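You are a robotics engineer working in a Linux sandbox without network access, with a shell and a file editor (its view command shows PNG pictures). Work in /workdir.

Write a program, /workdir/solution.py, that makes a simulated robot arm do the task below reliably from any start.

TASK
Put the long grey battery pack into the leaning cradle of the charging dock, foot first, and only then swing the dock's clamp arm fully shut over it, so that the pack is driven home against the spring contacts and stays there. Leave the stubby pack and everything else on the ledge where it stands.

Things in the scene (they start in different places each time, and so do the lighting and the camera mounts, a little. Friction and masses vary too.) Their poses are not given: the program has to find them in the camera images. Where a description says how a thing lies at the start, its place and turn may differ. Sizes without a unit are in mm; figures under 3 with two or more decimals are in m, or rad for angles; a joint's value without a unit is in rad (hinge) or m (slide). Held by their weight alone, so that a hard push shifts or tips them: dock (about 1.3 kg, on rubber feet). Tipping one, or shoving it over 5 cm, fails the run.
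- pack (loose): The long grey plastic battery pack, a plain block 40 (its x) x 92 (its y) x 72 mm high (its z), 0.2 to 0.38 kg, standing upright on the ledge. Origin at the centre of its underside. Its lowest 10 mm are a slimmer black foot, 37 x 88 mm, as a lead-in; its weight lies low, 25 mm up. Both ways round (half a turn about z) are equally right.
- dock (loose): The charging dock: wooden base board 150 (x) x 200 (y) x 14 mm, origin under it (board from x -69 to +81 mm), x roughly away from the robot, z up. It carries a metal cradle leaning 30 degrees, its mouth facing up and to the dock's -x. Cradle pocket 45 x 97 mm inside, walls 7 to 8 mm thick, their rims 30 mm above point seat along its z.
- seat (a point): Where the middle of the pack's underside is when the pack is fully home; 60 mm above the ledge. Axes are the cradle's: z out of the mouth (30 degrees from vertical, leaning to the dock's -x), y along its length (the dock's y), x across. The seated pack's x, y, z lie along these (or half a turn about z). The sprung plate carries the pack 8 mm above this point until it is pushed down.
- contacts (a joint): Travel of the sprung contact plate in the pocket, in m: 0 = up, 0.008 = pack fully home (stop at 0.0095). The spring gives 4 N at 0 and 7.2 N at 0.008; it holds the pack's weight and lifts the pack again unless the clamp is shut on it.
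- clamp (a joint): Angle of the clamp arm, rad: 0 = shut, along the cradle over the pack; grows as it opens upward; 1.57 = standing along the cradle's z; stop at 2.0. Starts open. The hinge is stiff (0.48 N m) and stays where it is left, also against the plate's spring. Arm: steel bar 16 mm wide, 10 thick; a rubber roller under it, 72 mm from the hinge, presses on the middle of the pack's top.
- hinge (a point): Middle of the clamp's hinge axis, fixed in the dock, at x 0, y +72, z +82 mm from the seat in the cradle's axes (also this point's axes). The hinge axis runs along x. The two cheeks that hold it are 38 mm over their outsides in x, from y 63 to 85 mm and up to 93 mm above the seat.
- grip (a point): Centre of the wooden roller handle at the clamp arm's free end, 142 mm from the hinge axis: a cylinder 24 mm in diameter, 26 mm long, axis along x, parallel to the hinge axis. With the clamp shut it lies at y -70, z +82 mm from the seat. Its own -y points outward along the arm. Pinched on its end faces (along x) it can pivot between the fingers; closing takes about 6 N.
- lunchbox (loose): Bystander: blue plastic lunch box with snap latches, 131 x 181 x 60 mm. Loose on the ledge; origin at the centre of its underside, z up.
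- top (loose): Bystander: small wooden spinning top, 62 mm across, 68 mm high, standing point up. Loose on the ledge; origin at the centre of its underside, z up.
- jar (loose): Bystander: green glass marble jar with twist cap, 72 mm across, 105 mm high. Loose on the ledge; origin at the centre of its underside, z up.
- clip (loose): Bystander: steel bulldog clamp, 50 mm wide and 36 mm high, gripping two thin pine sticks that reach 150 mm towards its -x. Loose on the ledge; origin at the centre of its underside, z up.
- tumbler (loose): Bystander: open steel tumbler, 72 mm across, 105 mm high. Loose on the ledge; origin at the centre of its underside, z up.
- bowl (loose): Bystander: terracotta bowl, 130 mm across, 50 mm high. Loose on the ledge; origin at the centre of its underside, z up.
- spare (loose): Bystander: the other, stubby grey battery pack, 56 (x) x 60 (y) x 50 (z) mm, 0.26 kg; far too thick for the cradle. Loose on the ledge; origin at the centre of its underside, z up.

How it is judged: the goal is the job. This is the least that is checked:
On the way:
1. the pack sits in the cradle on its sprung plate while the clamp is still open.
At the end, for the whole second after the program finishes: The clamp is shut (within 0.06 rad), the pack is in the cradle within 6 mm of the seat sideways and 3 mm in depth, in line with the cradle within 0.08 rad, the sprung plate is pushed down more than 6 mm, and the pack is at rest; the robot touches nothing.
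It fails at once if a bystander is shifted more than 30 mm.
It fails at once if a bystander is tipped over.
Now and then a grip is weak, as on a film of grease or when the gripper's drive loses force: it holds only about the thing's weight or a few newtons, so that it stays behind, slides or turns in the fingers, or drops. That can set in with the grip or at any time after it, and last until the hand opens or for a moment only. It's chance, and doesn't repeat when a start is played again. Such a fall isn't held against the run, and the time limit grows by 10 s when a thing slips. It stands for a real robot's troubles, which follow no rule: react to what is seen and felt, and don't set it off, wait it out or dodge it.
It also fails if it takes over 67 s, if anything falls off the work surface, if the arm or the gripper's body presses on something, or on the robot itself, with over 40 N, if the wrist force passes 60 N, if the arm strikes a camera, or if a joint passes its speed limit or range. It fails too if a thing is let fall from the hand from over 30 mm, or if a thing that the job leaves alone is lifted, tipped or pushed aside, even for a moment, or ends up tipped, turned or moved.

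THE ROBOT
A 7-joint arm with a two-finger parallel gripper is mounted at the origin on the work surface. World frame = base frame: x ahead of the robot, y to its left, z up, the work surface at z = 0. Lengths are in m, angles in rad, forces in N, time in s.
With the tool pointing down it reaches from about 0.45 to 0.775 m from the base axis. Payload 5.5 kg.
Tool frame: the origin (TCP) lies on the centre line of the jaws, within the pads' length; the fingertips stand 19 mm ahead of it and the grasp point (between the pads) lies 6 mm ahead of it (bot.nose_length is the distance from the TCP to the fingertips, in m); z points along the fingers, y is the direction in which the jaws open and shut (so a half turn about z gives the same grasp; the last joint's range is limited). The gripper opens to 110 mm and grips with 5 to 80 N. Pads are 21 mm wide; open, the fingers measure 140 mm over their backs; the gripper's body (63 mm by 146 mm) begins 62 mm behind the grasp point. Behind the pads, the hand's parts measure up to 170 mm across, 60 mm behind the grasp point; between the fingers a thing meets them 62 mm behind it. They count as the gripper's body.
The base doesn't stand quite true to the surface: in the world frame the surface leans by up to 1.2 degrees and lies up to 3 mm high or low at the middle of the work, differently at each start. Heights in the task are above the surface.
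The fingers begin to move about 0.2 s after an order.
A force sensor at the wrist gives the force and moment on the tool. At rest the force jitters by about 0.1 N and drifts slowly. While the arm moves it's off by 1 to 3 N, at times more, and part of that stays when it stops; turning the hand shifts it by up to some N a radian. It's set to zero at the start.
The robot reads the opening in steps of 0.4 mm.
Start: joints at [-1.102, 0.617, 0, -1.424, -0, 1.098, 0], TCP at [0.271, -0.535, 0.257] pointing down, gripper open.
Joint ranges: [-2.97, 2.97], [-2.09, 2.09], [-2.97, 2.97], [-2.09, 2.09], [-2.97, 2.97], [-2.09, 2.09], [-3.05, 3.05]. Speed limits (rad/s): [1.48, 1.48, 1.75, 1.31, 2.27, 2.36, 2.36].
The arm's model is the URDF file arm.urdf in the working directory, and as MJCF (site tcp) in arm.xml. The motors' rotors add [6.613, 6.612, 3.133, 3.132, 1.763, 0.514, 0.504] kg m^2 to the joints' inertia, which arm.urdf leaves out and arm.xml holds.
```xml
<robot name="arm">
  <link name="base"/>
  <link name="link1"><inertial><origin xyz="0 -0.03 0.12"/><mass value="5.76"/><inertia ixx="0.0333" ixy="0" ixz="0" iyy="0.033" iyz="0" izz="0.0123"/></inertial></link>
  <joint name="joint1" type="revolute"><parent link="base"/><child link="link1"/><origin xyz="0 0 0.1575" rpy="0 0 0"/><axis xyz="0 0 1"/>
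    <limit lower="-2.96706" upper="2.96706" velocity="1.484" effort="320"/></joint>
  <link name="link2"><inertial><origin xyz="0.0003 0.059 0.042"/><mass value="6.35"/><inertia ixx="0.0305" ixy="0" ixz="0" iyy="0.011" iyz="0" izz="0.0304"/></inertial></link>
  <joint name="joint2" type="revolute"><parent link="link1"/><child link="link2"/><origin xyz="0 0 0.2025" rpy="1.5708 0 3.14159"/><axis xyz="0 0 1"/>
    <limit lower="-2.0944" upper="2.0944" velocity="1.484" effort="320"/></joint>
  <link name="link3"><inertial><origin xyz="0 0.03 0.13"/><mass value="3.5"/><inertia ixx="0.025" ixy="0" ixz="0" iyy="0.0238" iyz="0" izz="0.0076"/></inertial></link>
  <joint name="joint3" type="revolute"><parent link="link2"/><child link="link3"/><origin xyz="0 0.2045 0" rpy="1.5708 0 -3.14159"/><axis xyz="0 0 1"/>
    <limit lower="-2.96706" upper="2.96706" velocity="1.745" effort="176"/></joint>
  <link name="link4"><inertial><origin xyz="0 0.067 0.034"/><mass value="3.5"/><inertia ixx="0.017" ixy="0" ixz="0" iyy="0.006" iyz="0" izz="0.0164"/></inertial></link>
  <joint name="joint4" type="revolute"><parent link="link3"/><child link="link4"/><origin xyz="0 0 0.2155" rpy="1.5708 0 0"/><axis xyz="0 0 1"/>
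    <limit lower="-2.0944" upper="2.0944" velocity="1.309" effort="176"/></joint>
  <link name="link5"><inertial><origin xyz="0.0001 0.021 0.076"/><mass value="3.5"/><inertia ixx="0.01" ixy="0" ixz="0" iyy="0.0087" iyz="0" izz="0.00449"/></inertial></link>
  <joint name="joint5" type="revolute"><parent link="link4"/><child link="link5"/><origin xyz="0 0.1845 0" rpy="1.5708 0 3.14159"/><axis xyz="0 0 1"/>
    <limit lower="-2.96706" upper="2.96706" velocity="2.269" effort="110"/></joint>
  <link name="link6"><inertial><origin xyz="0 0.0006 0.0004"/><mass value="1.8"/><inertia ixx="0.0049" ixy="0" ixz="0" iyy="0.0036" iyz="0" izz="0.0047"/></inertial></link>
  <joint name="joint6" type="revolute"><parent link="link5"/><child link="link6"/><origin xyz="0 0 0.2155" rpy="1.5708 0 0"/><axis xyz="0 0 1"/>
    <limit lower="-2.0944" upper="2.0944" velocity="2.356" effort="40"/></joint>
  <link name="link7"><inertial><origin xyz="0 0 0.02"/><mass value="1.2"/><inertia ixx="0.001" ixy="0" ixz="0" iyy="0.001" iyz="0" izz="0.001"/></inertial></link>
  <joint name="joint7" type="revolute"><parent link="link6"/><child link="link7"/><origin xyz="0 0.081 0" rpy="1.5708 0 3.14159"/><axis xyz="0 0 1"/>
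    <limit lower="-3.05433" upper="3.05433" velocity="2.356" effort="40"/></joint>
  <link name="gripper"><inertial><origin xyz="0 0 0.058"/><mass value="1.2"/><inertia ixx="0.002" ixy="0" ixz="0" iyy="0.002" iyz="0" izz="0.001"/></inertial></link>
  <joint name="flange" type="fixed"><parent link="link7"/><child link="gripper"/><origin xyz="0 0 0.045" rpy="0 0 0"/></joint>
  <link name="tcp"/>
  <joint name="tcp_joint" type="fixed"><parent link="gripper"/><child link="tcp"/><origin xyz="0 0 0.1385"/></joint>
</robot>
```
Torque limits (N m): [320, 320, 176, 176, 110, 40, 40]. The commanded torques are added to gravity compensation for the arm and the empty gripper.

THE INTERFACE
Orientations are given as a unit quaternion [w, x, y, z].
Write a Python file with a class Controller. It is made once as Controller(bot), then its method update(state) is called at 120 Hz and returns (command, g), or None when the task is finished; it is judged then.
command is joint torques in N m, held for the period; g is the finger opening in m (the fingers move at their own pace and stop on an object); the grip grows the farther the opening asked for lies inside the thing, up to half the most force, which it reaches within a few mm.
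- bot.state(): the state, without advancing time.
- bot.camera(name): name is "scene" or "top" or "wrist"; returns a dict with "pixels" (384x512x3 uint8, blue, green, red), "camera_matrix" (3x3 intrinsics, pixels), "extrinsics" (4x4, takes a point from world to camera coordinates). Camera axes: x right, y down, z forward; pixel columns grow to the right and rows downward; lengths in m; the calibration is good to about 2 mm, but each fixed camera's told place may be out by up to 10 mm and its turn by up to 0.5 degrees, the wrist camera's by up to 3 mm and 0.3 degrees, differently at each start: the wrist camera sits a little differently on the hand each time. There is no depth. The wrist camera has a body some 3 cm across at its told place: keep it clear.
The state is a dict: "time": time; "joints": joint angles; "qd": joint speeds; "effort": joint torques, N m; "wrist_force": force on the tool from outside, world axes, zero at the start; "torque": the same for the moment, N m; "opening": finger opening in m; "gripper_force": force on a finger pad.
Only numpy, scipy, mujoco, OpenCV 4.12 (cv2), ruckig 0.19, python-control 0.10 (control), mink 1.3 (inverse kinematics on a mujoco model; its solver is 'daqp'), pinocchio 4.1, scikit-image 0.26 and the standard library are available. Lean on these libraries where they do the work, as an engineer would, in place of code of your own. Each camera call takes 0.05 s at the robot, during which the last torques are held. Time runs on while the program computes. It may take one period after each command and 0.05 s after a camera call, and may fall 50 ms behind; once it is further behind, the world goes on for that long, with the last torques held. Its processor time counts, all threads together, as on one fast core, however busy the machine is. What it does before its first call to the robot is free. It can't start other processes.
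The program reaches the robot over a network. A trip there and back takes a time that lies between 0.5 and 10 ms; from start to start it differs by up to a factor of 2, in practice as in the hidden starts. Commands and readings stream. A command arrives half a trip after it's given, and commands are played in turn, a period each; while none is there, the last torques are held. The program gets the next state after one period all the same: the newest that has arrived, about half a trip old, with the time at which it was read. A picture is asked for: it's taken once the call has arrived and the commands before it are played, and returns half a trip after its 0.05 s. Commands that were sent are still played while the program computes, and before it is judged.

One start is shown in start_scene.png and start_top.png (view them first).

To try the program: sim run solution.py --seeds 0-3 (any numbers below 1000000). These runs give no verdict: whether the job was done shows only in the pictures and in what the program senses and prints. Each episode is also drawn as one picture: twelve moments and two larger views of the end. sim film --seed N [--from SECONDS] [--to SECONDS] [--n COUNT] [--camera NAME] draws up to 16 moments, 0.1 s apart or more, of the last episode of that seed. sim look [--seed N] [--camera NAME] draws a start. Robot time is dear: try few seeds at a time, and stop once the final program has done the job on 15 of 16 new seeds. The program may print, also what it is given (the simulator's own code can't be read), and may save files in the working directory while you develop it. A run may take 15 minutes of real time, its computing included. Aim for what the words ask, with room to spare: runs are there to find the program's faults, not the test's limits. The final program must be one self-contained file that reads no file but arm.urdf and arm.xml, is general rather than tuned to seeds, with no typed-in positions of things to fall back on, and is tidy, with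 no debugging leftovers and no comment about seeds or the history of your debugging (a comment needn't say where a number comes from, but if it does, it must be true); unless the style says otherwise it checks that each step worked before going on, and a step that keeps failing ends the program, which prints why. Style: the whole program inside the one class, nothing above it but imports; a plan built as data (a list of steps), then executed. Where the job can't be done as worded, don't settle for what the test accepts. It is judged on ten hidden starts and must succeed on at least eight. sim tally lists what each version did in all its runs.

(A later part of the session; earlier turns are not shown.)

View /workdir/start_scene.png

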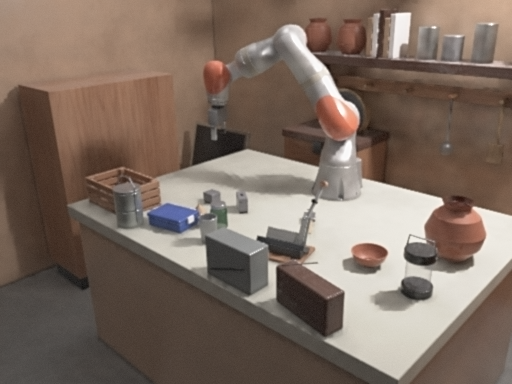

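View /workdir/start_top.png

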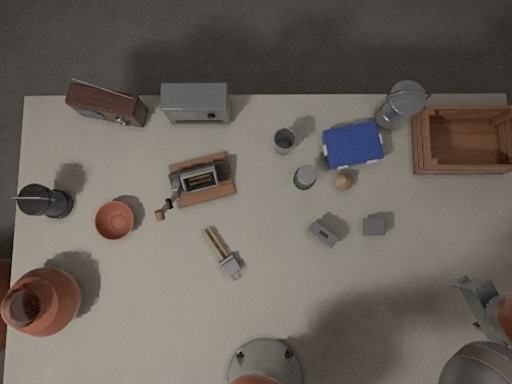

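```bash
cd /workdir; cat > solution.py <<'E'
import itertools

import cv2
import mink
import mujoco
import numpy as np
import ruckig
from scipy.interpolate import CubicSpline
from scipy.linalg import eigh
from scipy.optimize import least_squares
from scipy.spatial.transform import Rotation


class Controller:
    """Seats the long battery pack in the dock's cradle and shuts the clamp on it.

    Steps and motions are generators that yield once per control period. A step
    that finds it has not worked raises RuntimeError. Poses are 4x4 matrices.
    """

    # Step, the method that does it, and the step to go on from if it fails.
    PLAN = [
        ("survey", "_survey", "survey"),
        ("measure dock", "_measure_dock", "survey"),
        ("measure pack", "_measure_pack", "measure pack"),
        ("pick pack", "_pick_pack", "measure pack"),
        ("carry pack", "_carry_pack", "measure pack"),
        ("insert pack", "_insert_pack", "check seating"),
        ("check seating", "_check_seating", "measure pack"),
        ("shut clamp", "_shut_clamp", "check clamp"),
        ("check clamp", "_check_clamp", "shut clamp"),
    ]
    TRIES = 4

    DT = 1 / 120
    SPEED_LIMITS = np.array([1.48, 1.48, 1.75, 1.31, 2.27, 2.36, 2.36])
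    TORQUE_LIMITS = np.array([320, 320, 176, 176, 110, 40, 40])
    BANDWIDTH = 22.0
    SOFT_STIFFNESS = np.array([1500, 1500, 1500, 80, 80, 80])
    SHOULDER = np.array([0, 0, 0.36])
    WRIST_BEHIND_TCP = 0.2645
    WRIST_REACH = (0.425, 0.80)  # shoulder to wrist, inside the elbow's range
    GRASP_AHEAD = 0.006
    OPEN = 0.11

    PACK_SIZE = np.array([0.040, 0.092, 0.072])
    FOOT_HALF_WIDTH = 0.0185
    GRASP_HEIGHT = 0.053
    CARRY_HEIGHT = 0.125
    LEAN = np.radians(30)
    SEAT_HEIGHT = 0.060
    PLATE_HEIGHT = 0.008
    RIM_HEIGHT = 0.030
    HINGE = (0, 0.072, 0.082)
    CLAMP_LENGTH = 0.142
    HANDLE_LENGTH = 0.026
    PINCH_FORCE = 14.0

    # Each body as rounded boxes in mm: centre, half size, edge radius, the axes
    # whose edges are tracked, and how the part stands out from its background.
    SHAPES = {
        "dock": [((6, 0, 7), (75, 100, 7), 3, "xy", "warm")],
        "cradle": [
            ((8, 0, 8.3), (2.6, 35, 0), 0, "xy", "warm"),  # contact strips
            ((-8, 0, 8.3), (2.6, 35, 0), 0, "xy", "warm"),
            ((15.5, 74, 42), (3.5, 11, 51), 2, "xyz", "any"),  # hinge cheeks
            ((-15.5, 74, 42), (3.5, 11, 51), 2, "xyz", "any"),
            ((26.5, 0, 10), (4, 56, 20), 0, "", "any"),  # walls
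            ((-26.5, 0, 10), (4, 56, 20), 0, "", "any"),
            ((0, 52.5, 10), (30, 4, 20), 0, "", "any"),
            ((0, -52.5, 10), (30, 4, 20), 0, "", "any"),
            ((0, 2, -22), (38, 99, 13), 0, "", "any"),  # bed
        ],
        "clamp": [
            ((0, -67, 0), (8, 63, 5), 1.5, "y", "any"),  # bar
            ((0, -72, -3), (14, 7, 7), 7, "", "any"),  # roller
            ((0, -142, 0), (13, 12, 12), 12, "x", "any"),  # handle
        ],
        "pack": [
            ((0, 0, 41), (20, 46, 31), 1.5, "xyz", "any"),
            ((0, 0, 5), (18.5, 44, 5), 1, "xy", "dark"),  # foot
            ((0, 0, 72.2), (6, 15, 0), 0, "xy", "dark"),  # label
        ],
        "left pad": [((0, -0.2, 5.3), (10.4, 0, 13.2), 0, "xz", "any")],
        "right pad": [((0, 0.2, 5.3), (10.4, 0, 13.2), 0, "xz", "any")],
    }

    def __init__(self, bot):
        cv2.setNumThreads(1)
        self.bot = bot
        self.model = mujoco.MjModel.from_xml_path("arm.xml")
        self.model.opt.gravity[:] = 0
        self.data = mujoco.MjData(self.model)
        self.ik_state = mink.Configuration(self.model)
        self.ik_tool = mink.FrameTask("tcp", "site", 1.0, 0.3)
        self.ik_posture = mink.PostureTask(self.model, np.array([0, 0, 0.012, 0, 0.008, 0, 0]))
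        self.ik_posture.set_target(np.zeros(7))
        self.ik_limits = [mink.ConfigurationLimit(self.model, min_distance_from_limits=0.03)]
        self.edges = {body: self._sample_edges(parts) for body, parts in self.SHAPES.items()}

        # Estimated poses. The mount corrects the wrist camera's told pose, the
        # clamp is relative to its hinge, and a held pack relative to the tool.
        self.poses = {name: np.eye(4) for name in ("mount", "dock", "clamp", "pack")}
        self.holding = False
        self.pack_guesses = []
        self.pick_place = None
        self.overview = None

        self.state = bot.state()
        self.home = np.array(self.state["joints"])
        self.q, self.qd, self.qdd = self.home.copy(), np.zeros(7), np.zeros(7)
        self.load_torque = np.zeros(7)
        self.force = np.zeros(3)
        self.jaws = self.OPEN
        self.soft = False
        self.coasting = False
        self.program = self._execute(self.PLAN)

    def update(self, state):
        self.state = state
        self.force = self.force + 0.15 * (state["wrist_force"] - self.force)
        try:
            next(self.program)
        except StopIteration:
            return None
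        return self._servo(), self.jaws

    def _execute(self, plan):
        names = [name for name, _, _ in plan]
        failures = dict.fromkeys(names, 0)
        index = 0
        while index < len(plan):
            name, method, fallback = plan[index]
            try:
                yield from getattr(self, method)()
                index += 1
            except RuntimeError as reason:
                failures[name] += 1
                if failures[name] == self.TRIES:
                    print(f"Giving up: '{name}' failed {self.TRIES} times: {reason}")
                    return
                print(f"{self.state['time']:.1f} s: '{name}' failed: {reason}; next: '{fallback}'")
                self._stiffen()
                index = names.index(fallback)
        print("Done: the pack is home and the clamp is shut.")

    # ---------------------------------------------------------------- steps

    def _survey(self):
        yield from self._look_from_above()
        score, self.poses["dock"] = yield from self._spot_dock(self.overview)
        self._require(score > 0.05, "no dock in the top picture")
        self.pack_guesses = yield from self._spot_packs(self.overview)

    def _measure_dock(self):
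        views = [(yield from self._view_dock(0.42, lean=0.25, tilt=0.0, turn=0.0))]
        score, self.poses["dock"] = yield from self._spot_dock(views[0], self.poses["dock"])
        self._require(score > 0.05, "no dock under the wrist camera")
        views.append((yield from self._view_dock(0.44, lean=0.35, tilt=0.2)))
        views.append((yield from self._view_dock(0.40, lean=0.3, tilt=-0.45)))

        mount = [0.002] * 3 + [0.003] * 3
        pads = ["left pad", "right pad"]
        yield from self._refine(views, pads, {"mount": [0.003] * 3 + [0] * 3}, (14, 8, 4))
        yield from self._refine(views, ["dock"], {"dock": [0.01] * 3 + [0, 0, 0.1]}, (10, 6))
        yield from self._find_clamp(views)
        free = {"mount": mount, "dock": [0.005] * 3 + [0.01] * 3, "clamp": [0, 0, 0, 0.1, 0, 0]}
        match = yield from self._refine(views, pads + ["dock", "cradle", "clamp"], free, (4, 3, 2))
        self._require(min(match.values()) > 0.5, "the dock's model does not match the pictures")

    def _measure_pack(self):
        if self.holding:
            yield from self._put_back()
        if not self.pack_guesses:
            yield from self._look_from_above()
            self.pack_guesses = yield from self._spot_packs(self.overview)
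            self._require(self.pack_guesses, "no pack in the top picture")
        guess = self.pack_guesses.pop(0)
        views = [(yield from self._view_pack(guess, tilt=0.3))]
        found = yield from self._spot_packs(views[0], guess)
        self._require(found, "no pack under the wrist camera")
        self.poses["pack"] = found[0]
        views.append((yield from self._view_pack(found[0], tilt=-0.2)))
        free = {"pack": [0.01] * 3 + [0.01, 0.01, 0.1]}
        match = yield from self._refine(views, ["pack"], free, (8, 5, 3, 2))
        self._require(match["pack"] > 0.55, "the pack's model does not match the pictures")

    def _pick_pack(self):
        self.pick_place = self.poses["pack"]
        self.pack_guesses = [self.pick_place]
        yield from self._brace()
        grasp, above = self._choose_grasp()
        self.jaws = self.PACK_SIZE[0] + 0.018
        yield from self._swing_to(above)
        yield from self._move_to(grasp, 0.15, limit=10)
        yield from self._grip_pack(self.PACK_SIZE[0])
        yield from self._move_to(self._raised(grasp, 0.012), 0.06)
        yield from self._check_hold(0.003)
        yield from self._move_to(self._raised(grasp, self.CARRY_HEIGHT), 0.2)

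    def _carry_pack(self):
        hover, _, _ = self._insertion_poses()
        yield from self._swing_to(self._joints_for(hover))
        yield from self._check_hold(0.012)

    def _insert_pack(self):
        _, entry, _ = self._insertion_poses()
        yield from self._move_to(entry, 0.1, limit=8)
        yield from self._check_hold(0.012)
        _, entry, home = self._insertion_poses()
        yield from self._move_to(entry, 0.05, limit=8)
        self.soft = True
        yield from self._move_to(home, 0.035, limit=12)
        yield from self._wait(0.2)
        shortfall = (self._tool() - home)[:3, 3] @ self._frame("cradle")[:3, 2]
        self._require(shortfall < 0.007, "the pack stopped short of the plate")
        yield from self._release(0.1)
        yield from self._move_to(self._raised(self._tool(), 0.06), 0.15)

    def _check_seating(self):
        if self.holding:
            yield from self._put_back()
        view = yield from self._review_dock(0.44, lean=0.1, tilt=0.15)
        height = yield from self._seated_height(view, self.PLATE_HEIGHT)
        self._require(height < self.PLATE_HEIGHT + 0.005, "the pack is not down on the plate")

    def _shut_clamp(self):
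        yield from self._brace()
        arc = self._plan_swing()
        approach = self._backed_off(arc[0], 0.05)
        self.jaws = self.HANDLE_LENGTH + 0.04
        yield from self._swing_to(self._joints_for(approach))
        yield from self._move_to(arc[0], 0.1, limit=8)
        self.soft = True
        try:
            yield from self._pinch_handle()
            yield from self._follow(arc[:-2], 0.1, limit=14)
            yield from self._follow(arc[-3:], 0.03, limit=20)
            yield from self._wait(0.3)
        except RuntimeError:
            yield from self._leave_handle()
            raise
        yield from self._leave_handle()

    def _check_clamp(self):
        view = yield from self._review_dock(0.44, lean=0.0, tilt=0.15)
        angle = self._clamp_angle()
        self._require(angle < 0.035, f"the clamp is still open by {angle:.2f} rad")
        height = yield from self._seated_height(view, 0.0)
        self._require(height < 0.003, "the pack is not driven home")

    # ------------------------------------------------------------- handling

    def _grip_pack(self, width):
        yield from self._set_jaws(width - 0.02)
        if abs(self.state["opening"] - width) > 0.003:
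            yield from self._release(width + 0.018)
            raise RuntimeError("the fingers did not close on the pack")
        self.poses["pack"] = np.linalg.inv(self._tool()) @ self.poses["pack"]
        self.holding = True

    def _check_hold(self, tolerance):
        """Measures the pack in the hand; fails if it has moved beyond tolerance."""
        before = self.poses["pack"]
        view = yield from self._shoot("wrist")
        free = {"pack": [0.001, 0.01, 0.01, 0.1, 0.005, 0.01]}
        match = yield from self._refine([view], ["pack"], free, (24, 12, 6, 3))
        shift = np.linalg.norm((self.poses["pack"] - before)[:3, 3])
        if match["pack"] < 0.5:
            self.poses["pack"] = before
        self._require(match["pack"] >= 0.5 and shift < tolerance, "the pack slips in the fingers")

    def _put_back(self):
        """Stands the held pack where it was picked, to be gripped afresh."""
        place = self.pick_place @ np.linalg.inv(self.poses["pack"])
        if np.linalg.norm((self._tool() - place)[:2, 3]) > 0.02:
            hover, entry, _ = self._insertion_poses()
            if self._tool()[2, 3] < entry[2, 3]:
                yield from self._move_to(entry, 0.05)
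            yield from self._move_to(hover, 0.15)
            yield from self._swing_to(self._joints_for(self._raised(place, self.CARRY_HEIGHT)))
            yield from self._move_to(self._raised(place, 0.03), 0.15, limit=10)
        yield from self._set_down(place)

    def _set_down(self, place):
        width = self.state["opening"]
        self.soft = True
        yield from self._move_to(self._raised(place, -0.01), 0.03, limit=5, expect_touch=True)
        yield from self._release(width + 0.018)
        yield from self._move_to(self._raised(self._tool(), 0.08), 0.2)

    def _release(self, opening):
        if self.holding:
            self._let_go_of_pack()
        yield from self._set_jaws(min(opening, self.OPEN))
        self._stiffen()

    def _let_go_of_pack(self):
        self.poses["pack"] = self._tool() @ self.poses["pack"]
        self.pack_guesses = [self.poses["pack"]]
        self.holding = False

    def _pinch_handle(self):
        """Pinches lightly, so that the handle can pivot between the pads."""
        yield from self._set_jaws(self.HANDLE_LENGTH + 0.004)
        yield from self._set_jaws(self.HANDLE_LENGTH - 0.0006)
        for _ in range(5):
            if self.state["gripper_force"] > 0.75 * self.PINCH_FORCE:
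                break
            yield from self._set_jaws(self.jaws - 0.0004)
        error = abs(self.state["opening"] - self.HANDLE_LENGTH)
        self._require(error < 0.002, "the fingers did not close on the handle")

    def _leave_handle(self):
        self.q = np.array(self.state["joints"])
        yield from self._release(self.HANDLE_LENGTH + 0.04)
        yield from self._move_to(self._backed_off(self._tool(), 0.05), 0.12)

    def _set_jaws(self, opening):
        self.jaws = opening
        yield from self._wait(0.3)
        for _ in range(15):
            before = self.state["opening"]
            yield from self._wait(0.08)
            if abs(self.state["opening"] - before) < 0.0005:
                return

    # ------------------------------------------------------------- planning

    def _hand_pose(self, frame, point, tilt):
        """Tool pose with the jaws along the frame's x, coming from its z tilted towards its y."""
        down = np.array([[0, 1, 0, 0], [1, 0, 0, 0], [0, 0, -1, self.GRASP_AHEAD], [0, 0, 0, 1]])
        return frame @ self._pose(point, (-tilt, 0, 0)) @ down

    def _in_reach(self, tool, margin=0.0):
        wrist = self._apply(tool, (0, 0, -self.WRIST_BEHIND_TCP))
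        near, far = self.WRIST_REACH
        return near + margin < np.linalg.norm(wrist - self.SHOULDER) < far

    def _backed_off(self, tool, distance):
        """The pose withdrawn along the fingers, and upwards as far as the elbow needs."""
        poses = [self._raised(tool @ self._pose((0, 0, -distance), (roll, 0, 0)), 0.01)
                 for roll in sorted(np.linspace(-0.3, 0.3, 31), key=abs)]
        pose = next(filter(self._in_reach, poses), None)
        self._require(pose is not None, "no room to withdraw the hand")
        return pose

    def _pocket_pose(self, in_hand, height, margin=0.0):
        """Tool pose that has the pack's lowest edge at a height above the seat, and its slack.

        Near the base the elbow cannot fold enough for the cradle's full lean. The
        pocket's play lets the pack go in more upright, by the angle called slack.
        """
        cradle, to_tool = self._frame("cradle"), np.linalg.inv(in_hand)
        engaged = max(self.RIM_HEIGHT - height, 0)
        for slack in np.arange(0, 0.36, 0.01):
            origin = (-0.55 * engaged * slack, 0, height + self.FOOT_HALF_WIDTH * slack)
            tool = cradle @ self._pose(origin, (0, slack, 0)) @ to_tool
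            if self._in_reach(tool, margin):
                break
        return tool, slack

    def _insertion_poses(self):
        entry, _ = self._pocket_pose(self.poses["pack"], self.RIM_HEIGHT + 0.006)
        home, _ = self._pocket_pose(self.poses["pack"], self.PLATE_HEIGHT - 0.004)
        return self._raised(entry, 0.04), entry, home

    def _clamp_clearance(self, tool):
        """Gap between the clamp arm and the gripper's body, camera and wrist."""
        bar = np.outer(np.linspace(0, self.CLAMP_LENGTH, 15), (0, -1, 0))
        bar = self._apply(np.linalg.inv(tool) @ self._frame("clamp"), bar)
        solids = [((0, 0, -0.097), (0.032, 0.085, 0.042), 0), ((-0.065, -0.018, -0.117), 0, 0.025),
                  ((0, 0, -0.183), 0, 0.06), ((0, 0, -self.WRIST_BEHIND_TCP), 0, 0.08)]
        return min(np.linalg.norm(np.maximum(abs(bar - centre) - half, 0), axis=1).min() - radius
                   for centre, half, radius in solids) - 0.012

    def _choose_grasp(self):
        """The most upright grasp that can be inserted, and the joints above it."""
        point = (0, 0, self.GRASP_HEIGHT)
        options = []
        for tilt in np.linspace(-0.7, 0.5, 25):
            in_hand = np.linalg.inv(self._hand_pose(np.eye(4), point, tilt))
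            home, slack = self._pocket_pose(in_hand, self.PLATE_HEIGHT)
            entry, _ = self._pocket_pose(in_hand, self.RIM_HEIGHT + 0.006)
            if min(self._clamp_clearance(home), self._clamp_clearance(entry)) > 0.012:
                options.append((tilt ** 2 + 3 * slack ** 2 + 20 * max(slack - 0.19, 0), tilt))
        self._require(options, "the clamp is in the way of the cradle")
        tilt = min(options)[1]
        in_hand = np.linalg.inv(self._hand_pose(np.eye(4), point, tilt))
        goal = self._joints_for(self._pocket_pose(in_hand, self.RIM_HEIGHT)[0])

        options = []
        for turn in (0, np.pi):
            grasp = self._hand_pose(self.poses["pack"] @ self._pose(turn=(0, 0, turn)), point, tilt)
            try:
                self._joints_for(grasp)
                above = self._joints_for(self._raised(grasp, 0.07))
            except RuntimeError:
                continue
            options.append((abs(above - goal).max() + 0.5 * abs(above - self.q).max(), grasp, above))
        self._require(options, "the pack is out of reach")
        return min(options, key=lambda option: option[0])[1:]

    def _plan_swing(self):
        """Tool poses along the handle's arc, tilted about the hinge axis to stay in reach."""
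        hinge = self._frame("cradle") @ self._pose(self.HINGE)
        start = max(self._clamp_angle(), 0.0)
        slow_from, overshoot = min(start, 0.12), -0.05
        angles = np.r_[np.linspace(start, slow_from, 20), (slow_from + overshoot) / 2, overshoot]
        handles = self.CLAMP_LENGTH * np.c_[0 * angles, -np.cos(angles), np.sin(angles)]
        blend = np.sin(np.minimum(angles, np.pi / 2))
        tilts = itertools.product(np.linspace(-1.7, 1.5, 33), np.linspace(-1.0, 0.9, 20))
        for first, last in sorted(tilts, key=lambda t: (t[0] - 0.4) ** 2 + 3 * t[1] ** 2):
            poses = (self._hand_pose(hinge, handle, last + (first - last) * share)
                     for handle, share in zip(handles, blend))
            arc = list(itertools.takewhile(lambda pose: self._in_reach(pose, 0.005), poses))
            if len(arc) == len(angles):
                return arc
        raise RuntimeError("the clamp's swing is out of reach")

    # --------------------------------------------------------------- motion

    def _servo(self):
        """Computed-torque control; in soft mode the tool hangs on a weak Cartesian spring."""
        if self.coasting:
            return self.load_torque.copy()
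        model, data = self.model, self.data
        data.qpos[:], data.qvel[:] = self.state["joints"], self.qd
        mujoco.mj_forward(model, data)
        mass = np.zeros((7, 7))
        for row, unit in zip(mass, np.eye(7)):
            mujoco.mj_mulM(model, data, row, unit)
        error = self.q - data.qpos
        stiffness = self.BANDWIDTH ** 2 * mass
        if self.soft:
            jacobian = np.zeros((6, 7))
            mujoco.mj_jacSite(model, data, jacobian[:3], jacobian[3:], 0)
            null = np.linalg.svd(jacobian)[2][-1]
            stiffness = jacobian.T * self.SOFT_STIFFNESS @ jacobian + 400 * np.outer(null, null)
        else:
            self.load_torque += 4 * self.DT * stiffness @ error
        squares, modes = eigh(stiffness, mass)
        damping = 1.6 * (mass @ modes * np.sqrt(abs(squares))) @ modes.T @ mass
        torque = (mass @ self.qdd + data.qfrc_bias + self.load_torque
                  + stiffness @ error + damping @ (self.qd - self.state["qd"]))
        return np.clip(torque, -0.6 * self.TORQUE_LIMITS, 0.6 * self.TORQUE_LIMITS)

    def _stiffen(self):
        if self.soft:
            self.q, self.soft = np.array(self.state["joints"]), False

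    def _wait(self, seconds):
        for _ in range(round(seconds / self.DT)):
            yield

    def _brace(self):
        """Leaves steady torques on the arm, fit to be held over a picture or a computation."""
        yield from self._wait(0.04)
        self.coasting = True
        yield
        self.coasting = False

    def _tool(self, joints=None):
        self.data.qpos[:] = self.state["joints"] if joints is None else joints
        mujoco.mj_kinematics(self.model, self.data)
        pose = self._pose(self.data.site_xpos[0])
        pose[:3, :3] = self.data.site_xmat[0].reshape(3, 3)
        return pose

    def _joints_for(self, pose, near=None):
        """Inverse kinematics: next to the joints near, or else with the elbow up."""
        shaping = 0
        if near is None:
            bearing = np.arctan2(pose[1, 3], pose[0, 3])
            spin = np.angle(np.exp(1j * (bearing - np.arctan2(-pose[0, 1], pose[1, 1]))))
            near, shaping = np.array([bearing, 0.5, 0, -1.6, 0, 1.0, np.clip(spin, -3, 3)]), 20
        self.ik_state.update(near)
        self.ik_tool.set_target(mink.SE3.from_matrix(pose))
        for count in range(shaping + 20):
            tasks = [self.ik_tool, self.ik_posture] if count < shaping else [self.ik_tool]
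            step = mink.solve_ik(self.ik_state, tasks, 1.0, "daqp", 1e-5, limits=self.ik_limits)
            self.ik_state.integrate_inplace(step, 0.3 / max(abs(step).max(), 0.3))
            if count >= shaping and abs(self.ik_tool.compute_error(self.ik_state)).max() < 2e-5:
                return self.ik_state.q.copy()
        raise RuntimeError("a pose is out of the arm's reach")

    def _swing_to(self, joints):
        yield from self._travel(np.linspace(self.q, joints, 5), 0.7, 25)

    def _move_to(self, pose, speed, limit=25, expect_touch=False):
        """Moves the tool in a straight line."""
        start = self._tool(self.q)
        shift = (pose - start)[:3, 3]
        turn = Rotation.from_matrix(start[:3, :3].T @ pose[:3, :3]).as_rotvec()
        count = 3 + int(np.linalg.norm(shift) / 0.02 + np.linalg.norm(turn) / 0.1)
        poses = [self._pose(share * shift) @ start @ self._pose(turn=share * turn)
                 for share in np.linspace(0, 1, count)]
        yield from self._follow(poses, speed, limit, expect_touch)

    def _follow(self, poses, speed, limit, expect_touch=False):
        """Moves the tool through poses, of which the first is where it is."""
        knots = [self.q]
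        for pose in poses[1:]:
            knots.append(self._joints_for(pose, knots[-1]))
        yield from self._travel(np.array(knots), speed, limit, expect_touch)

    def _travel(self, knots, speed, limit, expect_touch=False):
        """Runs a joint path from rest to rest; brakes on a force over limit or a lost pack."""
        points = np.array([self._tool(knot)[:3, 3] for knot in knots])
        spans = np.maximum(np.linalg.norm(np.diff(knots, axis=0) / self.SPEED_LIMITS, 6, axis=1) / 0.75,
                           np.linalg.norm(np.diff(points, axis=0), axis=1) / speed) + 1e-4
        path = CubicSpline(np.r_[0, np.cumsum(spans)], knots)
        timer, goal, now = ruckig.Ruckig(1, self.DT), ruckig.InputParameter(1), ruckig.OutputParameter(1)
        goal.target_position, goal.max_velocity = [spans.sum()], [1.0]
        goal.max_acceleration, goal.max_jerk = [2.5 if self.holding else 4.0], [25.0]
        unloaded, touched, dropped = self.force, False, False
        result = ruckig.Result.Working
        while result == ruckig.Result.Working:
            result = timer.update(goal, now)
            now.pass_to_input(goal)
            at, rate, gain = now.new_position[0], now.new_velocity[0], now.new_acceleration[0]
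            self.q, self.qd = path(at), path(at, 1) * rate
            self.qdd = path(at, 1) * gain + path(at, 2) * rate ** 2
            yield
            touched |= np.linalg.norm(self.force - unloaded) > limit
            if self.holding and self.state["opening"] < self.jaws + 0.01:
                self._let_go_of_pack()
                dropped = True
            if touched or dropped:
                goal.control_interface = ruckig.ControlInterface.Velocity
                goal.max_acceleration, goal.max_jerk = [max(4.0, 0.6 / speed)], [max(25.0, 15 / speed)]
        self.qd, self.qdd = np.zeros(7), np.zeros(7)
        self._require(not dropped, "the pack slipped out of the fingers")
        self._require(expect_touch or not touched, "the hand met an unexpected force")

    # -------------------------------------------------------------- looking

    def _shoot(self, camera):
        yield from self._wait(0.12)
        yield from self._brace()
        tool, opening = self._tool(), self.state["opening"]
        return self._make_view(camera, self.bot.camera(camera), tool, opening)

    def _make_view(self, camera, shot, tool, opening):
        """A picture as brightness and warmth (red over blue), with its geometry."""
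        colour = cv2.GaussianBlur(shot["pixels"].astype(np.float32), (0, 0), 0.7) + 5
        light = colour.mean(axis=2)
        tint = np.median(colour[::8, ::8, 2] / colour[::8, ::8, 0])
        image = np.dstack([light, colour[..., 2] - tint * colour[..., 0]])
        view = {"camera": camera, "image": image, "lens": np.array(shot["camera_matrix"]),
                "told": np.array(shot["extrinsics"]), "tool": tool, "opening": opening}
        view["clear"] = np.pad(np.ones(np.array(light.shape) - 8, np.uint8), 4)
        if camera == "wrist":
            finger = np.array([opening / 2 - 0.001, opening / 2 + 0.019])
            for box in [((-0.012, 0.012), finger, (-0.07, 0.02)), ((-0.012, 0.012), -finger, (-0.07, 0.02)),
                        ((-0.033, 0.033), (-0.08, 0.08), (-0.09, -0.069))]:
                corners = self._project(view, self._apply(tool, list(itertools.product(*box))))
                cv2.fillConvexPoly(view["clear"], cv2.convexHull(corners.astype(np.int32)), 0)
        return view

    def _rise(self):
        """Lifts the empty hand above the things on the ledge and opens it."""
        tool = self._tool(self.q)
        if tool[2, 3] < 0.13:
            yield from self._move_to(self._raised(tool, 0.15 - tool[2, 3]), 0.2)
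        self.jaws = self.OPEN

    def _look_from_above(self):
        yield from self._rise()
        yield from self._swing_to(self.home)
        self.overview = yield from self._shoot("top")

    def _view(self, target, distance, lean, tilt, turn):
        """Takes a wrist picture of a frame's origin from its z, leant to -x and tilted to +y."""
        yield from self._rise()
        to_tool = self._pose((0, 0, distance), (0, np.pi - 0.17, 0)) @ self._pose((0.065, 0.018, 0.117))
        for change in sorted(np.linspace(-0.8, 0.8, 41), key=abs):
            tool = (target @ self._pose(turn=(0, change - lean, 0)) @ self._pose(turn=(-tilt, 0, 0))
                    @ self._pose(turn=(0, 0, turn)) @ to_tool)
            if self._in_reach(tool, 0.005):
                break
        yield from self._swing_to(self._joints_for(tool))
        return (yield from self._shoot("wrist"))

    def _view_dock(self, distance, lean, tilt, turn=-np.pi / 2):
        target = self.poses["dock"] @ self._pose((-0.015, 0.02, 0.085))
        return (yield from self._view(target, distance, lean, tilt, turn))

    def _view_pack(self, pack, tilt):
        x, y, _ = self._apply(pack, (0, 0, self.PACK_SIZE[2] / 2))
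        target = self._pose((x, y, 0.05), (0, 0, np.arctan2(y, x)))
        return (yield from self._view(target, 0.31, 0.0, tilt, -np.pi / 2))

    def _review_dock(self, distance, lean, tilt):
        """Measures the clamp's angle again, and the dock in case it has slid."""
        view = yield from self._view_dock(distance, lean, tilt)
        slide = {"dock": [0.003, 0.003, 0, 0, 0, 0.02]}
        yield from self._refine([view], ["dock"], slide, (12, 5))
        match = yield from self._refine([view], ["dock", "cradle"], slide, (2,))
        self._require(match["dock"] > 0.4, "the dock is not where it was")
        yield from self._find_clamp([view])
        return view

    def _find_clamp(self, views):
        hinge = self._frame("cradle") @ self._pose(self.HINGE)
        swings = np.array([self._pose(turn=(-angle, 0, 0)) for angle in np.arange(-0.06, 2.06, 0.01)])
        yield from self._brace()
        scores = sum(self._outline_scores(view, "clamp", hinge @ swings) for view in views)
        self.poses["clamp"] = swings[scores.argmax()]
        match = yield from self._refine(views, ["clamp"], {"clamp": [0, 0, 0, 0.1, 0, 0]}, (4, 2))
        self._require(match["clamp"] > 0.25, "the clamp arm is not to be seen")

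    def _seated_height(self, view, expected):
        """Checks that the pack is in line in the cradle; returns its height above the seat."""
        cradle = self._frame("cradle")
        self.poses["pack"] = cradle @ self._pose((-0.002, 0, expected))
        free = {"pack": [0.002, 0.003, 0.005, 0.02, 0.02, 0.02]}
        match = yield from self._refine([view], ["pack"], free, (5, 3, 2))
        pack = np.linalg.inv(cradle) @ self.poses["pack"]
        askew = Rotation.from_matrix(pack[:3, :3]).magnitude()
        self._require(match["pack"] > 0.5 and askew < 0.1 and np.linalg.norm(pack[:2, 3]) < 0.006,
                      "the pack is not in line in the cradle")
        return pack[2, 3]

    # ------------------------------------------------------ coarse detection

    def _spot_dock(self, view, near=None):
        """Finds the board: two wooden bands with the grey cradle between and no wood around."""
        def score(mean):
            bands = [mean("warm", *x, *y) for x in ((-69, -51), (57, 81))
                     for y in ((-99, -33), (-33, 33), (33, 99))]
            around = [mean("warm", -87, -69, -99, 99), mean("warm", 81, 99, -99, 99),
                      mean("warm", -69, 81, -117, -99), mean("warm", -69, 81, 99, 117),
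                      mean("warm", -18, 30, -90, 90)]
            return sum(bands) / 12 + np.minimum.reduce(bands) / 2 - sum(around) / 3

        hits = yield from self._scan(view, 0.012, near, np.arange(-0.8, 0.81, 0.05), score)
        return hits[0]

    def _spot_packs(self, view, near=None):
        """Likely poses of the pack, best first: an even grey rectangle with a dark label."""
        def score(mean):
            face = [mean("light", -15, 15, -39, -21), mean("light", -15, 15, 21, 39),
                    mean("light", -16, -10, -18, 18), mean("light", 10, 16, -18, 18)]
            darkest, lightest = np.minimum.reduce(face), np.maximum.reduce(face)
            mark = np.minimum(darkest - mean("light", -4, 4, -12, 12), 0.3)
            outline = (mean("x edge", -23, -17, -42, 42) + mean("x edge", 17, 23, -42, 42)
                       + mean("y edge", -18, 18, -49, -43) + mean("y edge", -18, 18, 43, 49))
            rough = mean("x edge", -12, 12, -39, -21) + mean("x edge", -12, 12, 21, 39)
            return mark + 0.5 * outline - rough - (lightest - darkest) - 2 * mean("warm", -18, 18, -42, 42)

        hits = yield from self._scan(view, self.PACK_SIZE[2], near, np.arange(0, np.pi, 0.1), score)
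        return [pose for value, pose in hits[:2] if value > 0.15]

    def _scan(self, view, height, near, yaws, score):
        """Slides and turns a pattern over a level plane; returns its best (score, pose) hits.

        The pattern is a function of mean(channel, x0, x1, y0, y1), which gives the
        channel's mean over that rectangle (in mm) for every place on the plane.
        """
        centre, cell, cells = ((0.5, 0), 0.003, 400) if near is None else (near[:2, 3], 0.002, 200)
        rim = 60 if near is not None else 40
        light, warm = cv2.split(view["image"])
        source = np.dstack([np.log(light), np.clip(warm / light, 0, 0.35)])
        grid = np.array([[cell, 0, -cell * (cells - 1) / 2], [0, cell, -cell * (cells - 1) / 2],
                         [0, 0, height], [0, 0, 1]])
        offsets = (np.arange(rim, cells - rim) - cells / 2) * cell
        hits = []
        for count, yaw in enumerate(yaws):
            if count % 12 == 0:
                yield from self._brace()
            plane = self._pose((*centre, 0), (0, 0, yaw))
            homography = view["lens"] @ (self._camera(view) @ plane @ grid)[:3]
            light, warm = cv2.split(cv2.warpPerspective(
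                source, homography, (cells, cells), flags=cv2.INTER_LINEAR | cv2.WARP_INVERSE_MAP,
                borderMode=cv2.BORDER_REPLICATE))
            channels = {"light": light - light.mean(), "warm": warm,
                        "x edge": np.minimum(abs(cv2.Sobel(light, -1, 1, 0, scale=0.125)), 0.1),
                        "y edge": np.minimum(abs(cv2.Sobel(light, -1, 0, 1, scale=0.125)), 0.1)}
            sums = {name: cv2.integral(values, sdepth=cv2.CV_32F) for name, values in channels.items()}

            def mean(channel, *bounds):
                x0, x1, y0, y1 = steps = [round(bound / 1000 / cell) for bound in bounds]
                left, right, low, high = (slice(rim + step, cells - rim + step) for step in steps)
                table = sums[channel]
                total = table[high, right] - table[high, left] - table[low, right] + table[low, left]
                return total / ((x1 - x0) * (y1 - y0))

            base = np.linalg.inv(plane)[:2, 3]
            radius = np.hypot(offsets - base[0], offsets[:, None] - base[1])
            scores = np.where((radius > 0.3) & (radius < 0.82), score(mean), -np.inf)
            row, column = np.unravel_index(scores.argmax(), scores.shape)
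            hits.append((scores[row, column], plane @ self._pose((offsets[column], offsets[row], 0))))
        distinct = []
        for value, pose in sorted(hits, key=lambda hit: -hit[0]):
            if all(np.linalg.norm((pose - other)[:2, 3]) > 0.04 for _, other in distinct):
                distinct.append((value, pose))
        return distinct

    # --------------------------------------------------------- edge fitting

    @staticmethod
    def _sample_edges(parts):
        """Points along the axes of the parts' rounded edges, with the two faces meeting there."""
        rows, unit = [], np.eye(3)
        for part, (centre, half, radius, axes, cue) in enumerate(parts):
            for axis, sign_a, sign_b in itertools.product(map("xyz".index, axes), (-1, 1), (-1, 1)):
                face_a, face_b = sign_a * unit[axis - 1], sign_b * unit[axis - 2]
                middle = centre + (face_a + face_b) * (np.array(half) - radius)
                for along in np.linspace(-1, 1, 2 + int(half[axis] / 3)) * (0.9 * half[axis] - 1.5):
                    point = (middle + along * unit[axis]) / 1000
                    rows.append((point, unit[axis], face_a, face_b, radius / 1000, cue, part))
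        names = ("point", "along", "face a", "face b", "radius", "cue", "part")
        return {name: np.array(column) for name, column in zip(names, zip(*rows))}

    def _outline(self, view, body, frames):
        """Silhouettes of a body in several poses: body points, pixels, outward normals, validity."""
        edges = self.edges[body]
        eye = np.linalg.inv(self._camera(view) @ frames)[:, None, :3, 3]
        sight = eye - edges["point"]
        valid = (sight * edges["face a"]).sum(-1) * (sight * edges["face b"]).sum(-1) < 0
        side = np.cross(edges["along"], sight)
        side *= (np.sign((side * (edges["face a"] + edges["face b"])).sum(-1))
                 / np.linalg.norm(side, axis=-1))[..., None]
        points = edges["point"] + edges["radius"][:, None] * side
        pixels = self._project(view, self._apply(frames, points))
        ahead = self._project(view, self._apply(frames, points + 1e-3 * edges["along"])) - pixels
        outward = self._project(view, self._apply(frames, points + 1e-3 * side)) - pixels
        normals = ahead[..., ::-1] * (1, -1)
        normals *= (np.sign((normals * outward).sum(-1)) / np.linalg.norm(ahead, axis=-1))[..., None]
        rows, columns = view["clear"].shape
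        at = np.clip(pixels, 0, (columns - 1, rows - 1))
        valid &= (at == pixels).all(-1)
        if not body.endswith("pad"):
            valid &= view["clear"][at[..., 1].astype(int), at[..., 0].astype(int)] > 0
        return points, pixels, normals, valid

    def _contrast(self, view, pixels, normals, cue, reach):
        """The step in the picture across each pixel, counted as its cue expects it."""
        inner, outer = (cv2.remap(view["image"], (pixels + sign * reach * normals).astype(np.float32),
                                  None, cv2.INTER_CUBIC, borderMode=cv2.BORDER_REPLICATE)
                        for sign in (-1, 1))
        light, warm = np.moveaxis(outer - inner, -1, 0)
        return np.where(cue == "warm", -warm, np.where(cue == "dark", light, np.hypot(light, warm)))

    def _outline_scores(self, view, body, frames):
        _, pixels, normals, valid = self._outline(view, body, frames)
        contrast = self._contrast(view, pixels, normals, self.edges[body]["cue"], 1.5)
        return (np.clip(contrast, 0, 25) * valid).sum(1) / (valid.sum(1) + 10)

    def _hidden(self, view, body, points, bodies):
        """Which of a body's edge points lie behind some other part."""
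        points = self._apply(self._frame(body, view), points)
        hidden = np.zeros(len(points), bool)
        for other in {"cradle", "clamp", *bodies}:
            frame = self._frame(other, view)
            eye = 1000 * np.linalg.inv(self._camera(view) @ frame)[:3, 3]
            rays = 1000 * self._apply(np.linalg.inv(frame), points) - eye + 1e-9
            for part, (centre, half, *_) in enumerate(self.SHAPES[other]):
                middle, spread = (centre - eye) / rays, half / abs(rays)
                enter, leave = (middle - spread).max(1), (middle + spread).min(1)
                own = (self.edges[body]["part"] == part) & (other == body)
                hidden |= (0 < enter) & (enter < np.minimum(leave, 1)) & ~own
        return hidden

    def _match_edges(self, view, body, bodies, reach):
        """Pairs the visible outline with the best edge within reach pixels across it."""
        frames = self._frame(body, view)[None]
        points, pixels, normals, valid = (item[0] for item in self._outline(view, body, frames))
        offsets = np.arange(-reach - 0.5, reach + 0.6, 0.25)
        line = pixels[:, None] + offsets[:, None] * normals[:, None]
        contrast = self._contrast(view, line, normals[:, None], self.edges[body]["cue"][:, None], 0.75)
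        peaks = (contrast[:, 1:-1] >= contrast[:, :-2]) & (contrast[:, 1:-1] > contrast[:, 2:])
        merit = peaks * contrast[:, 1:-1] / (1 + (offsets[1:-1] / reach) ** 2)
        best = merit.argmax(1) + 1
        before, peak, after = (contrast[np.arange(len(best)), best + step] for step in (-1, 0, 1))
        offset = offsets[best] + 0.125 * (after - before) / np.maximum(2 * peak - before - after, 1e-6)
        valid &= ~self._hidden(view, body, points, bodies)
        found = valid & (merit.max(1) > 2.5)
        return {"view": view, "body": body, "points": points[found], "normals": normals[found],
                "targets": (pixels + offset[:, None] * normals)[found], "visible": valid.sum()}

    def _edge_errors(self, match):
        points = self._apply(self._frame(match["body"], match["view"]), match["points"])
        return ((self._project(match["view"], points) - match["targets"]) * match["normals"]).sum(1)

    def _refine(self, views, bodies, free, reaches):
        """Fits poses to the pictures' edges; returns the share of each outline that matches.

        free gives each adjustable pose the expected size of its shifts and turns.
        """
        start = {name: self.poses[name] for name in free}
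        spread = np.array(list(free.values()), float)

        def residuals(values, matches):
            changes = spread.copy()
            changes[spread > 0] *= values
            for name, change in zip(free, changes):
                self.poses[name] = start[name] @ self._pose(change[:3], change[3:])
            return np.concatenate([self._edge_errors(match) for match in matches])

        def cost(values, matches, scale):
            errors = residuals(values, matches)
            return np.r_[errors / (1 + (errors / scale) ** 2) ** 0.35, values]

        values = np.zeros(np.count_nonzero(spread))
        for reach in reaches:
            yield from self._brace()
            matches = [self._match_edges(view, body, bodies, reach) for view in views for body in bodies]
            values = least_squares(cost, values, args=(matches, reach / 4), max_nfev=8, ftol=1e-3).x
            residuals(values, matches)
        shares = {}
        for body in bodies:
            own = [match for match in matches if match["body"] == body]
            close = sum((abs(self._edge_errors(match)) < 0.6 * reaches[-1]).sum() for match in own)
            shares[body] = close / max(sum(match["visible"] for match in own), 10)
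        return shares

    # ------------------------------------------------------------- geometry

    def _frame(self, body, view=None):
        """World pose of a body; those that ride on the hand are taken as in the view."""
        if body == "cradle":
            return self.poses["dock"] @ self._pose((0, 0, self.SEAT_HEIGHT), (0, -self.LEAN, 0))
        if body == "clamp":
            return self._frame("cradle") @ self._pose(self.HINGE) @ self.poses["clamp"]
        if body.endswith("pad"):
            side = 0.5 if body == "left pad" else -0.5
            return view["tool"] @ self._pose((0, side * view["opening"], 0))
        if body == "pack" and self.holding:
            return view["tool"] @ self.poses["pack"]
        return self.poses[body]

    def _clamp_angle(self):
        return np.arctan2(self.poses["clamp"][1, 2], self.poses["clamp"][1, 1])

    def _camera(self, view):
        return self.poses["mount"] @ view["told"] if view["camera"] == "wrist" else view["told"]

    def _project(self, view, points):
        rays = self._apply(self._camera(view), points) @ view["lens"].T
        return rays[..., :2] / np.maximum(rays[..., 2:], 1e-3)

    def _raised(self, pose, height):
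        return self._pose((0, 0, height)) @ pose

    @staticmethod
    def _pose(shift=(0, 0, 0), turn=(0, 0, 0)):
        pose = np.eye(4)
        pose[:3, :3], pose[:3, 3] = cv2.Rodrigues(np.array(turn, float))[0], shift
        return pose

    @staticmethod
    def _apply(pose, points):
        shift = pose[:3, 3] if pose.ndim == 2 else pose[:, None, :3, 3]
        return np.asarray(points) @ np.swapaxes(pose[..., :3, :3], -1, -2) + shift

    @staticmethod
    def _require(condition, complaint):
        if not condition:
            raise RuntimeError(complaint)
E
cat > dev/tail.py <<'E'

import pickle as _pk, time as _t
_Base=Controller
class Controller(_Base):
    def __init__(s,bot):
        s.shots=[]; s.log=[]; s.notes=[]; s.tag=None
        np.set_printoptions(precision=2,suppress=True,linewidth=160)
        for n,m,_ in s.PLAN:
            def wrap(f=getattr(s,m),n=n):
                s.note('== '+n); s.step=n
                try: yield from f()
                except RuntimeError as e:
                    s.note('FAIL',e); s.save(); raise
                s.save()
            setattr(s,m,wrap)
        super().__init__(bot)
    def note(s,*a): s.notes.append(f"{s.state['time']:.2f} "+' '.join(map(str,a)))
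    def save(s):
        with open(f'data/run_{s.tag}.pkl','ab') as f: _pk.dump((s.shots,np.array(s.log),s.notes),f)
        s.shots=[]; s.log=[]; s.notes=[]
    def _make_view(s,c,shot,tool,op):
        if s.tag is None:
            s.tag='%d'%(shot['camera_matrix'][0][0]*1e4); print('tag',s.tag); open(f'data/run_{s.tag}.pkl','wb').close()
        s.shots.append(dict(c=c,shot=shot,tool=tool,op=op,t=s.state['time'],poses=dict(s.poses),holding=s.holding,step=s.step))
        return super()._make_view(c,shot,tool,op)
    def _refine(s,views,bodies,free,reaches):
        r=yield from super()._refine(views,bodies,free,reaches)
        f=lambda T: np.r_[T[:3,3]*1e3,Rotation.from_matrix(T[:3,:3]).as_euler('xyz',degrees=True)]
        x=''
        if 'pack' in free and s.step.startswith('check'): x=f(np.linalg.inv(s._frame('cradle'))@s.poses['pack'])
        s.note({k:round(float(v),2) for k,v in r.items()},*[f'{k} {f(s.poses[k])}' for k in free],x)
        if s.shots: s.shots[-1]['after']=dict(s.poses)
        return r
    def _choose_grasp(s):
        g,a=super()._choose_grasp(); H=np.linalg.inv(g)@s.poses['pack']
        s.note('tilt',round(np.degrees(np.arcsin(H[0,2])),1),'slack',round(np.degrees(s._pocket_pose(H if H[1,0]>0 else H@s._pose(turn=(0,0,np.pi)),.004)[1]),1)); return g,a
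    def update(s,st):
        r=super().update(st)
        C=np.linalg.inv(s._frame('cradle')); g=np.array([0,0,.006,1])
        s.log.append(np.r_[st['time'],st['joints'],(C@s._tool()@g)[:3],(C@s._tool(s.q)@g)[:3],C[:3,:3]@s.force,st['opening'],s.jaws,st['gripper_force'],s.soft])
        if r is None: s.save()
        return r
E
cat > dev/off.py <<'E'
import sys; sys.path.insert(0,'/workdir')
import numpy as np, cv2, pickle, time
from solution import Controller
from scipy.spatial.transform import Rotation as Ro
np.set_printoptions(precision=2,suppress=True,linewidth=160)
class Bot:
    def state(s): return dict(time=0,joints=np.array([-1.102,.617,0,-1.424,0,1.098,0]),opening=.11)
def new(): return Controller(Bot())
def run(g):
    try:
        while True: next(g)
    except StopIteration as e: return e.value
f6=lambda T: np.r_[T[:3,3]*1e3,Ro.from_matrix(T[:3,:3]).as_euler('xyz',degrees=True)]
def draw(c,v,pix,bodies,k=2):
    im=cv2.resize(pix,None,fx=k,fy=k,interpolation=cv2.INTER_CUBIC)
    for b in bodies:
        P,U,N,V=(a[0] for a in c._outline(v,b,c._frame(b,v)[None])); V&=~c._hidden(v,b,P,bodies)
        for p in U[V]: cv2.circle(im,tuple(np.round((p*k+(k-1)/2)*8).astype(int).tolist()),5*k,(0,255,0),-1,cv2.LINE_AA,3)
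    return im
def grid(I,n):
    I=list(I)+[np.zeros_like(I[0])]*(-len(I)%n); return np.vstack([np.hstack(I[i:i+n]) for i in range(0,len(I),n)])
def load(seed):
    S,L,N=[],[],[]
    with open(f'data/seed_{seed}.pkl','rb') as f:
        while f.peek(1):
            s,l,n=pickle.load(f); S+=s; L+=list(l); N+=n
    return S,np.array(L),N
E
cat > dev/t1.py <<'E'
from off import *
S,L=pickle.load(open('data/p1.pkl','rb')); c=new(); I=[]
o=c._scan
def sc(*a):
    h=yield from o(*a); print([round(float(x[0]),2) for x in h[:3]],end=' '); return h
c._scan=sc
for i in range(1,37):
    s=dict(S[0]); s['pixels']=cv2.imread(f'looks/top_{i}.png'); v=c._make_view('top',s,None,0); t=time.time()
    _,c.poses['dock']=run(c._spot_dock(v)); c.poses['pack']=run(c._spot_packs(v))[0]; print(i,f6(c.poses['dock'])[[0,1,5]],f6(c.poses['pack'])[[0,1,5]],round(time.time()-t,2))
    I.append(draw(c,v,s['pixels'],['dock','pack'],1)[90:310,110:420])
cv2.imwrite('m4.png',grid(I,6))
W=[s for s in S if s['name']=='wrist']; V=[]
def feed(idx):
    it=iter(idx)
    def f(*a,**k):
        w=W[next(it)]; v=c._make_view('wrist',w,w['T'],w['open']); V.append((v,w['pixels'])); return v; yield
    return f
v=c._make_view('top',S[0],None,0); _,c.poses['dock']=run(c._spot_dock(v)); c.pack_guesses=run(c._spot_packs(v))
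r0=c._refine
def rf(*a):
    t=time.time(); r=yield from r0(*a); print(r,[f6(c.poses[k]) for k in a[2]],time.time()-t); return r
c._refine=rf
c._view=feed([6,7,4,1,2]); run(c._measure_dock()); run(c._measure_pack())
cv2.imwrite('m.png',grid([draw(c,v,p,list(c.SHAPES)) for v,p in V[:4]],2))
E
python dev/t1.py
```

```text
[0.18, 0.02, 0.01] [0.42, 0.18, 0.07] 1 [671.93 248.25  14.32] [ 455.28 -302.85   57.3 ] 0.25
[0.17, 0.01, 0.01] [0.39, 0.17, 0.12] 2 [513.24  27.58 -14.32] [ 473.56 -358.07  166.16] 0.24
[0.19, 0.01, 0.01] [0.37, 0.16, 0.06] 3 [583.65 149.18   8.59] [ 560.45 -258.47   68.75] 0.24
[0.21, 0.01, 0.01] [0.37, 0.14, 0.12] 4 [600.41 182.48 -17.19] [ 387.39 -237.81  126.05] 0.23
[0.2, 0.02, 0.01] [0.41, 0.23, 0.13] 5 [567.49  71.62  -5.73] [ 539.13 -167.22  166.16] 0.24
[0.2, 0.02, 0.01] [0.37, 0.13, 0.12] 6 [480.95 170.75  -5.73] [454.83 -81.51 154.7 ] 0.23
[0.21, 0.02, 0.02] [0.41, 0.05, 0.05] 7 [624.6  176.77 -11.46] [ 484.48 -307.34   57.3 ] 0.24
[0.2, 0.01, 0.01] [0.39, 0.18, 0.1] 8 [600.76 236.72   8.59] [ 498.61 -212.4   143.24] 0.23
[0.19, 0.02, 0.01] [0.39, 0.15, 0.11] 9 [549.07 135.45  11.46] [607.55 -76.59 143.24] 0.24
[0.2, 0.01, 0.01] [0.34, 0.16, 0.15] 10 [633.84 136.12 -14.32] [ 448.77 -315.52   51.57] 0.24
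[0.2, 0.01, 0.01] [0.43, 0.18, 0.11] 11 [496.11 162.4   -2.86] [ 498.47 -214.66   63.03] 0.24
[0.17, 0.01, 0.01] [0.41, 0.16, 0.15] 12 [665.98 146.45   8.59] [417.83 -52.8   80.21] 0.25
[0.15, 0.01, 0.01] [0.38, 0.14, 0.11] 13 [649.1  283.91  -8.59] [ 501.97 -262.08   74.48] 0.24
[0.2, 0.01, 0.01] [0.35, 0.08, 0.08] 14 [590.3   95.58  -8.59] [ 539.9 -400.2   97.4] 0.24
[0.15, 0.01, 0.01] [0.37, 0.19, 0.15] 15 [615.34 281.49 -17.19] [ 463.69 -316.43   80.21] 0.24
[0.2, 0.02, 0.01] [0.36, 0.22, 0.16] 16 [628.09  74.59  -5.73] [ 422.49 -282.47  131.78] 0.25
[0.17, 0.01, 0.01] [0.38, 0.13, 0.05] 17 [654.07 123.23  -5.73] [ 391.18 -223.48   34.38] 0.26
[0.22, 0.01, 0.01] [0.4, 0.19, 0.15] 18 [549.32  88.37 -17.19] [ 517.53 -127.84   80.21] 0.24
[0.21, 0.02, 0.01] [0.41, 0.31, 0.2] 19 [590.18 129.12 -17.19] [ 524. -156.    0.] 0.24
[0.16, 0.01, 0.01] [0.36, 0.18, 0.1] 20 [644.  45.   0.] [ 403.24 -190.91   68.75] 0.24
[0.17, 0.01, 0.01] [0.39, 0.24, 0.22] 21 [688.32 119.11 -14.32] [ 544.15 -101.44  126.05] 0.24
[0.21, 0.01, 0.01] [0.36, 0.2, 0.14] 22 [606.93 155.73   8.59] [ 342.27 -239.92   45.84] 0.27
[0.22, 0.02, 0.01] [0.41, 0.18, 0.16] 23 [688.46 -15.44  -2.86] [ 525.74 -112.34   51.57] 0.27
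[0.22, 0.01, 0.01] [0.37, 0.24, 0.19] 24 [602.31 176.33   2.86] [ 467.97 -256.29   80.21] 0.25
[0.16, 0.01, 0.01] [0.37, 0.18, 0.12] 25 [542. 216.   0.] [ 422.61 -257.38   40.11] 0.24
[0.19, 0.01, 0.01] [0.39, 0.11, 0.08] 26 [678.76 141.55   5.73] [ 581.13 -217.96   80.21] 0.24
[0.19, 0.01] [0.38, 0.12, 0.05] 27 [558.21   9.23  -5.73] [ 536.14 -224.52   40.11] 0.26
[0.23, 0.02, 0.01] [0.39, 0.2, 0.14] 28 [687.36  67.65 -17.19] [ 360.79 -248.85  148.97] 0.26
[0.2, 0.01, 0.01] [0.39, 0.16, 0.15] 29 [621.21  36.08  -5.73] [ 406.4  -157.71   74.48] 0.25
[0.2, 0.01, 0.01] [0.37, 0.2, 0.16] 30 [585.04 114.06   5.73] [ 470.82 -250.83   17.19] 0.24
[0.21, 0.02, 0.02] [0.39, 0.16, 0.06] 31 [554.38  66.36  -2.86] [ 356.2  -214.29   91.67] 0.24
[0.21, 0.02, 0.01] [0.4, 0.2, 0.16] 32 [598.09 262.9  -14.32] [580.21 -75.07 171.89] 0.24
[0.21, 0.02, 0.02] [0.41, 0.23, 0.07] 33 [665.8  183.72 -11.46] [ 557.69 -354.35   57.3 ] 0.29
[0.19, 0.01, 0.01] [0.35, 0.19, 0.15] 34 [576.76 134.01  -5.73] [ 345.51 -259.62   91.67] 0.28
[0.18, 0.01, 0.01] [0.4, 0.16, 0.15] 35 [554.92 238.89   8.59] [422.72 -94.56  22.92] 0.29
[0.21, 0.01, 0.01] [0.38, 0.06, 0.05] 36 [711.24 139.62  -2.86] [566.89 -27.31  63.03] 0.29
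[0.18, 0.02, 0.01] [0.42, 0.18, 0.07] [0.19, -0.0, -0.01] {'left pad': np.float64(0.696969696969697), 'right pad': np.float64(0.6666666666666666)} [array([-2.26, -0.1 ,  1.49,  0.  ,  0.  ,  0.  ])] 0.03434443473815918
{'dock': np.float64(0.9760765550239234)} [array([676.54, 236.89,   1.06,   0.  ,   0.  ,  15.61])] 0.01827096939086914
{'clamp': np.float64(0.5858585858585859)} [array([   0. ,    0. ,    0. , -108.4,    0. ,    0. ])] 0.010713577270507812
{'left pad': np.float64(0.9696969696969697), 'right pad': np.float64(0.9545454545454546), 'dock': np.float64(1.0), 'cradle': np.float64(0.9319727891156463), 'clamp': np.float64(0.9166666666666666)} [array([-2.23,  1.39,  2.  , -0.12, -0.05, -0.01]), array([678.23, 237.29,  -3.01,   0.12,   0.79,  15.44]), array([   0.  ,    0.  ,    0.  , -107.36,    0.  ,    0.  ])] 0.16285371780395508
[0.39, 0.24, 0.02] {'pack': np.float64(0.8229166666666666)} [array([ 460.57, -318.24,    1.73,    0.27,    0.47,   54.13])] 0.02589893341064453
```

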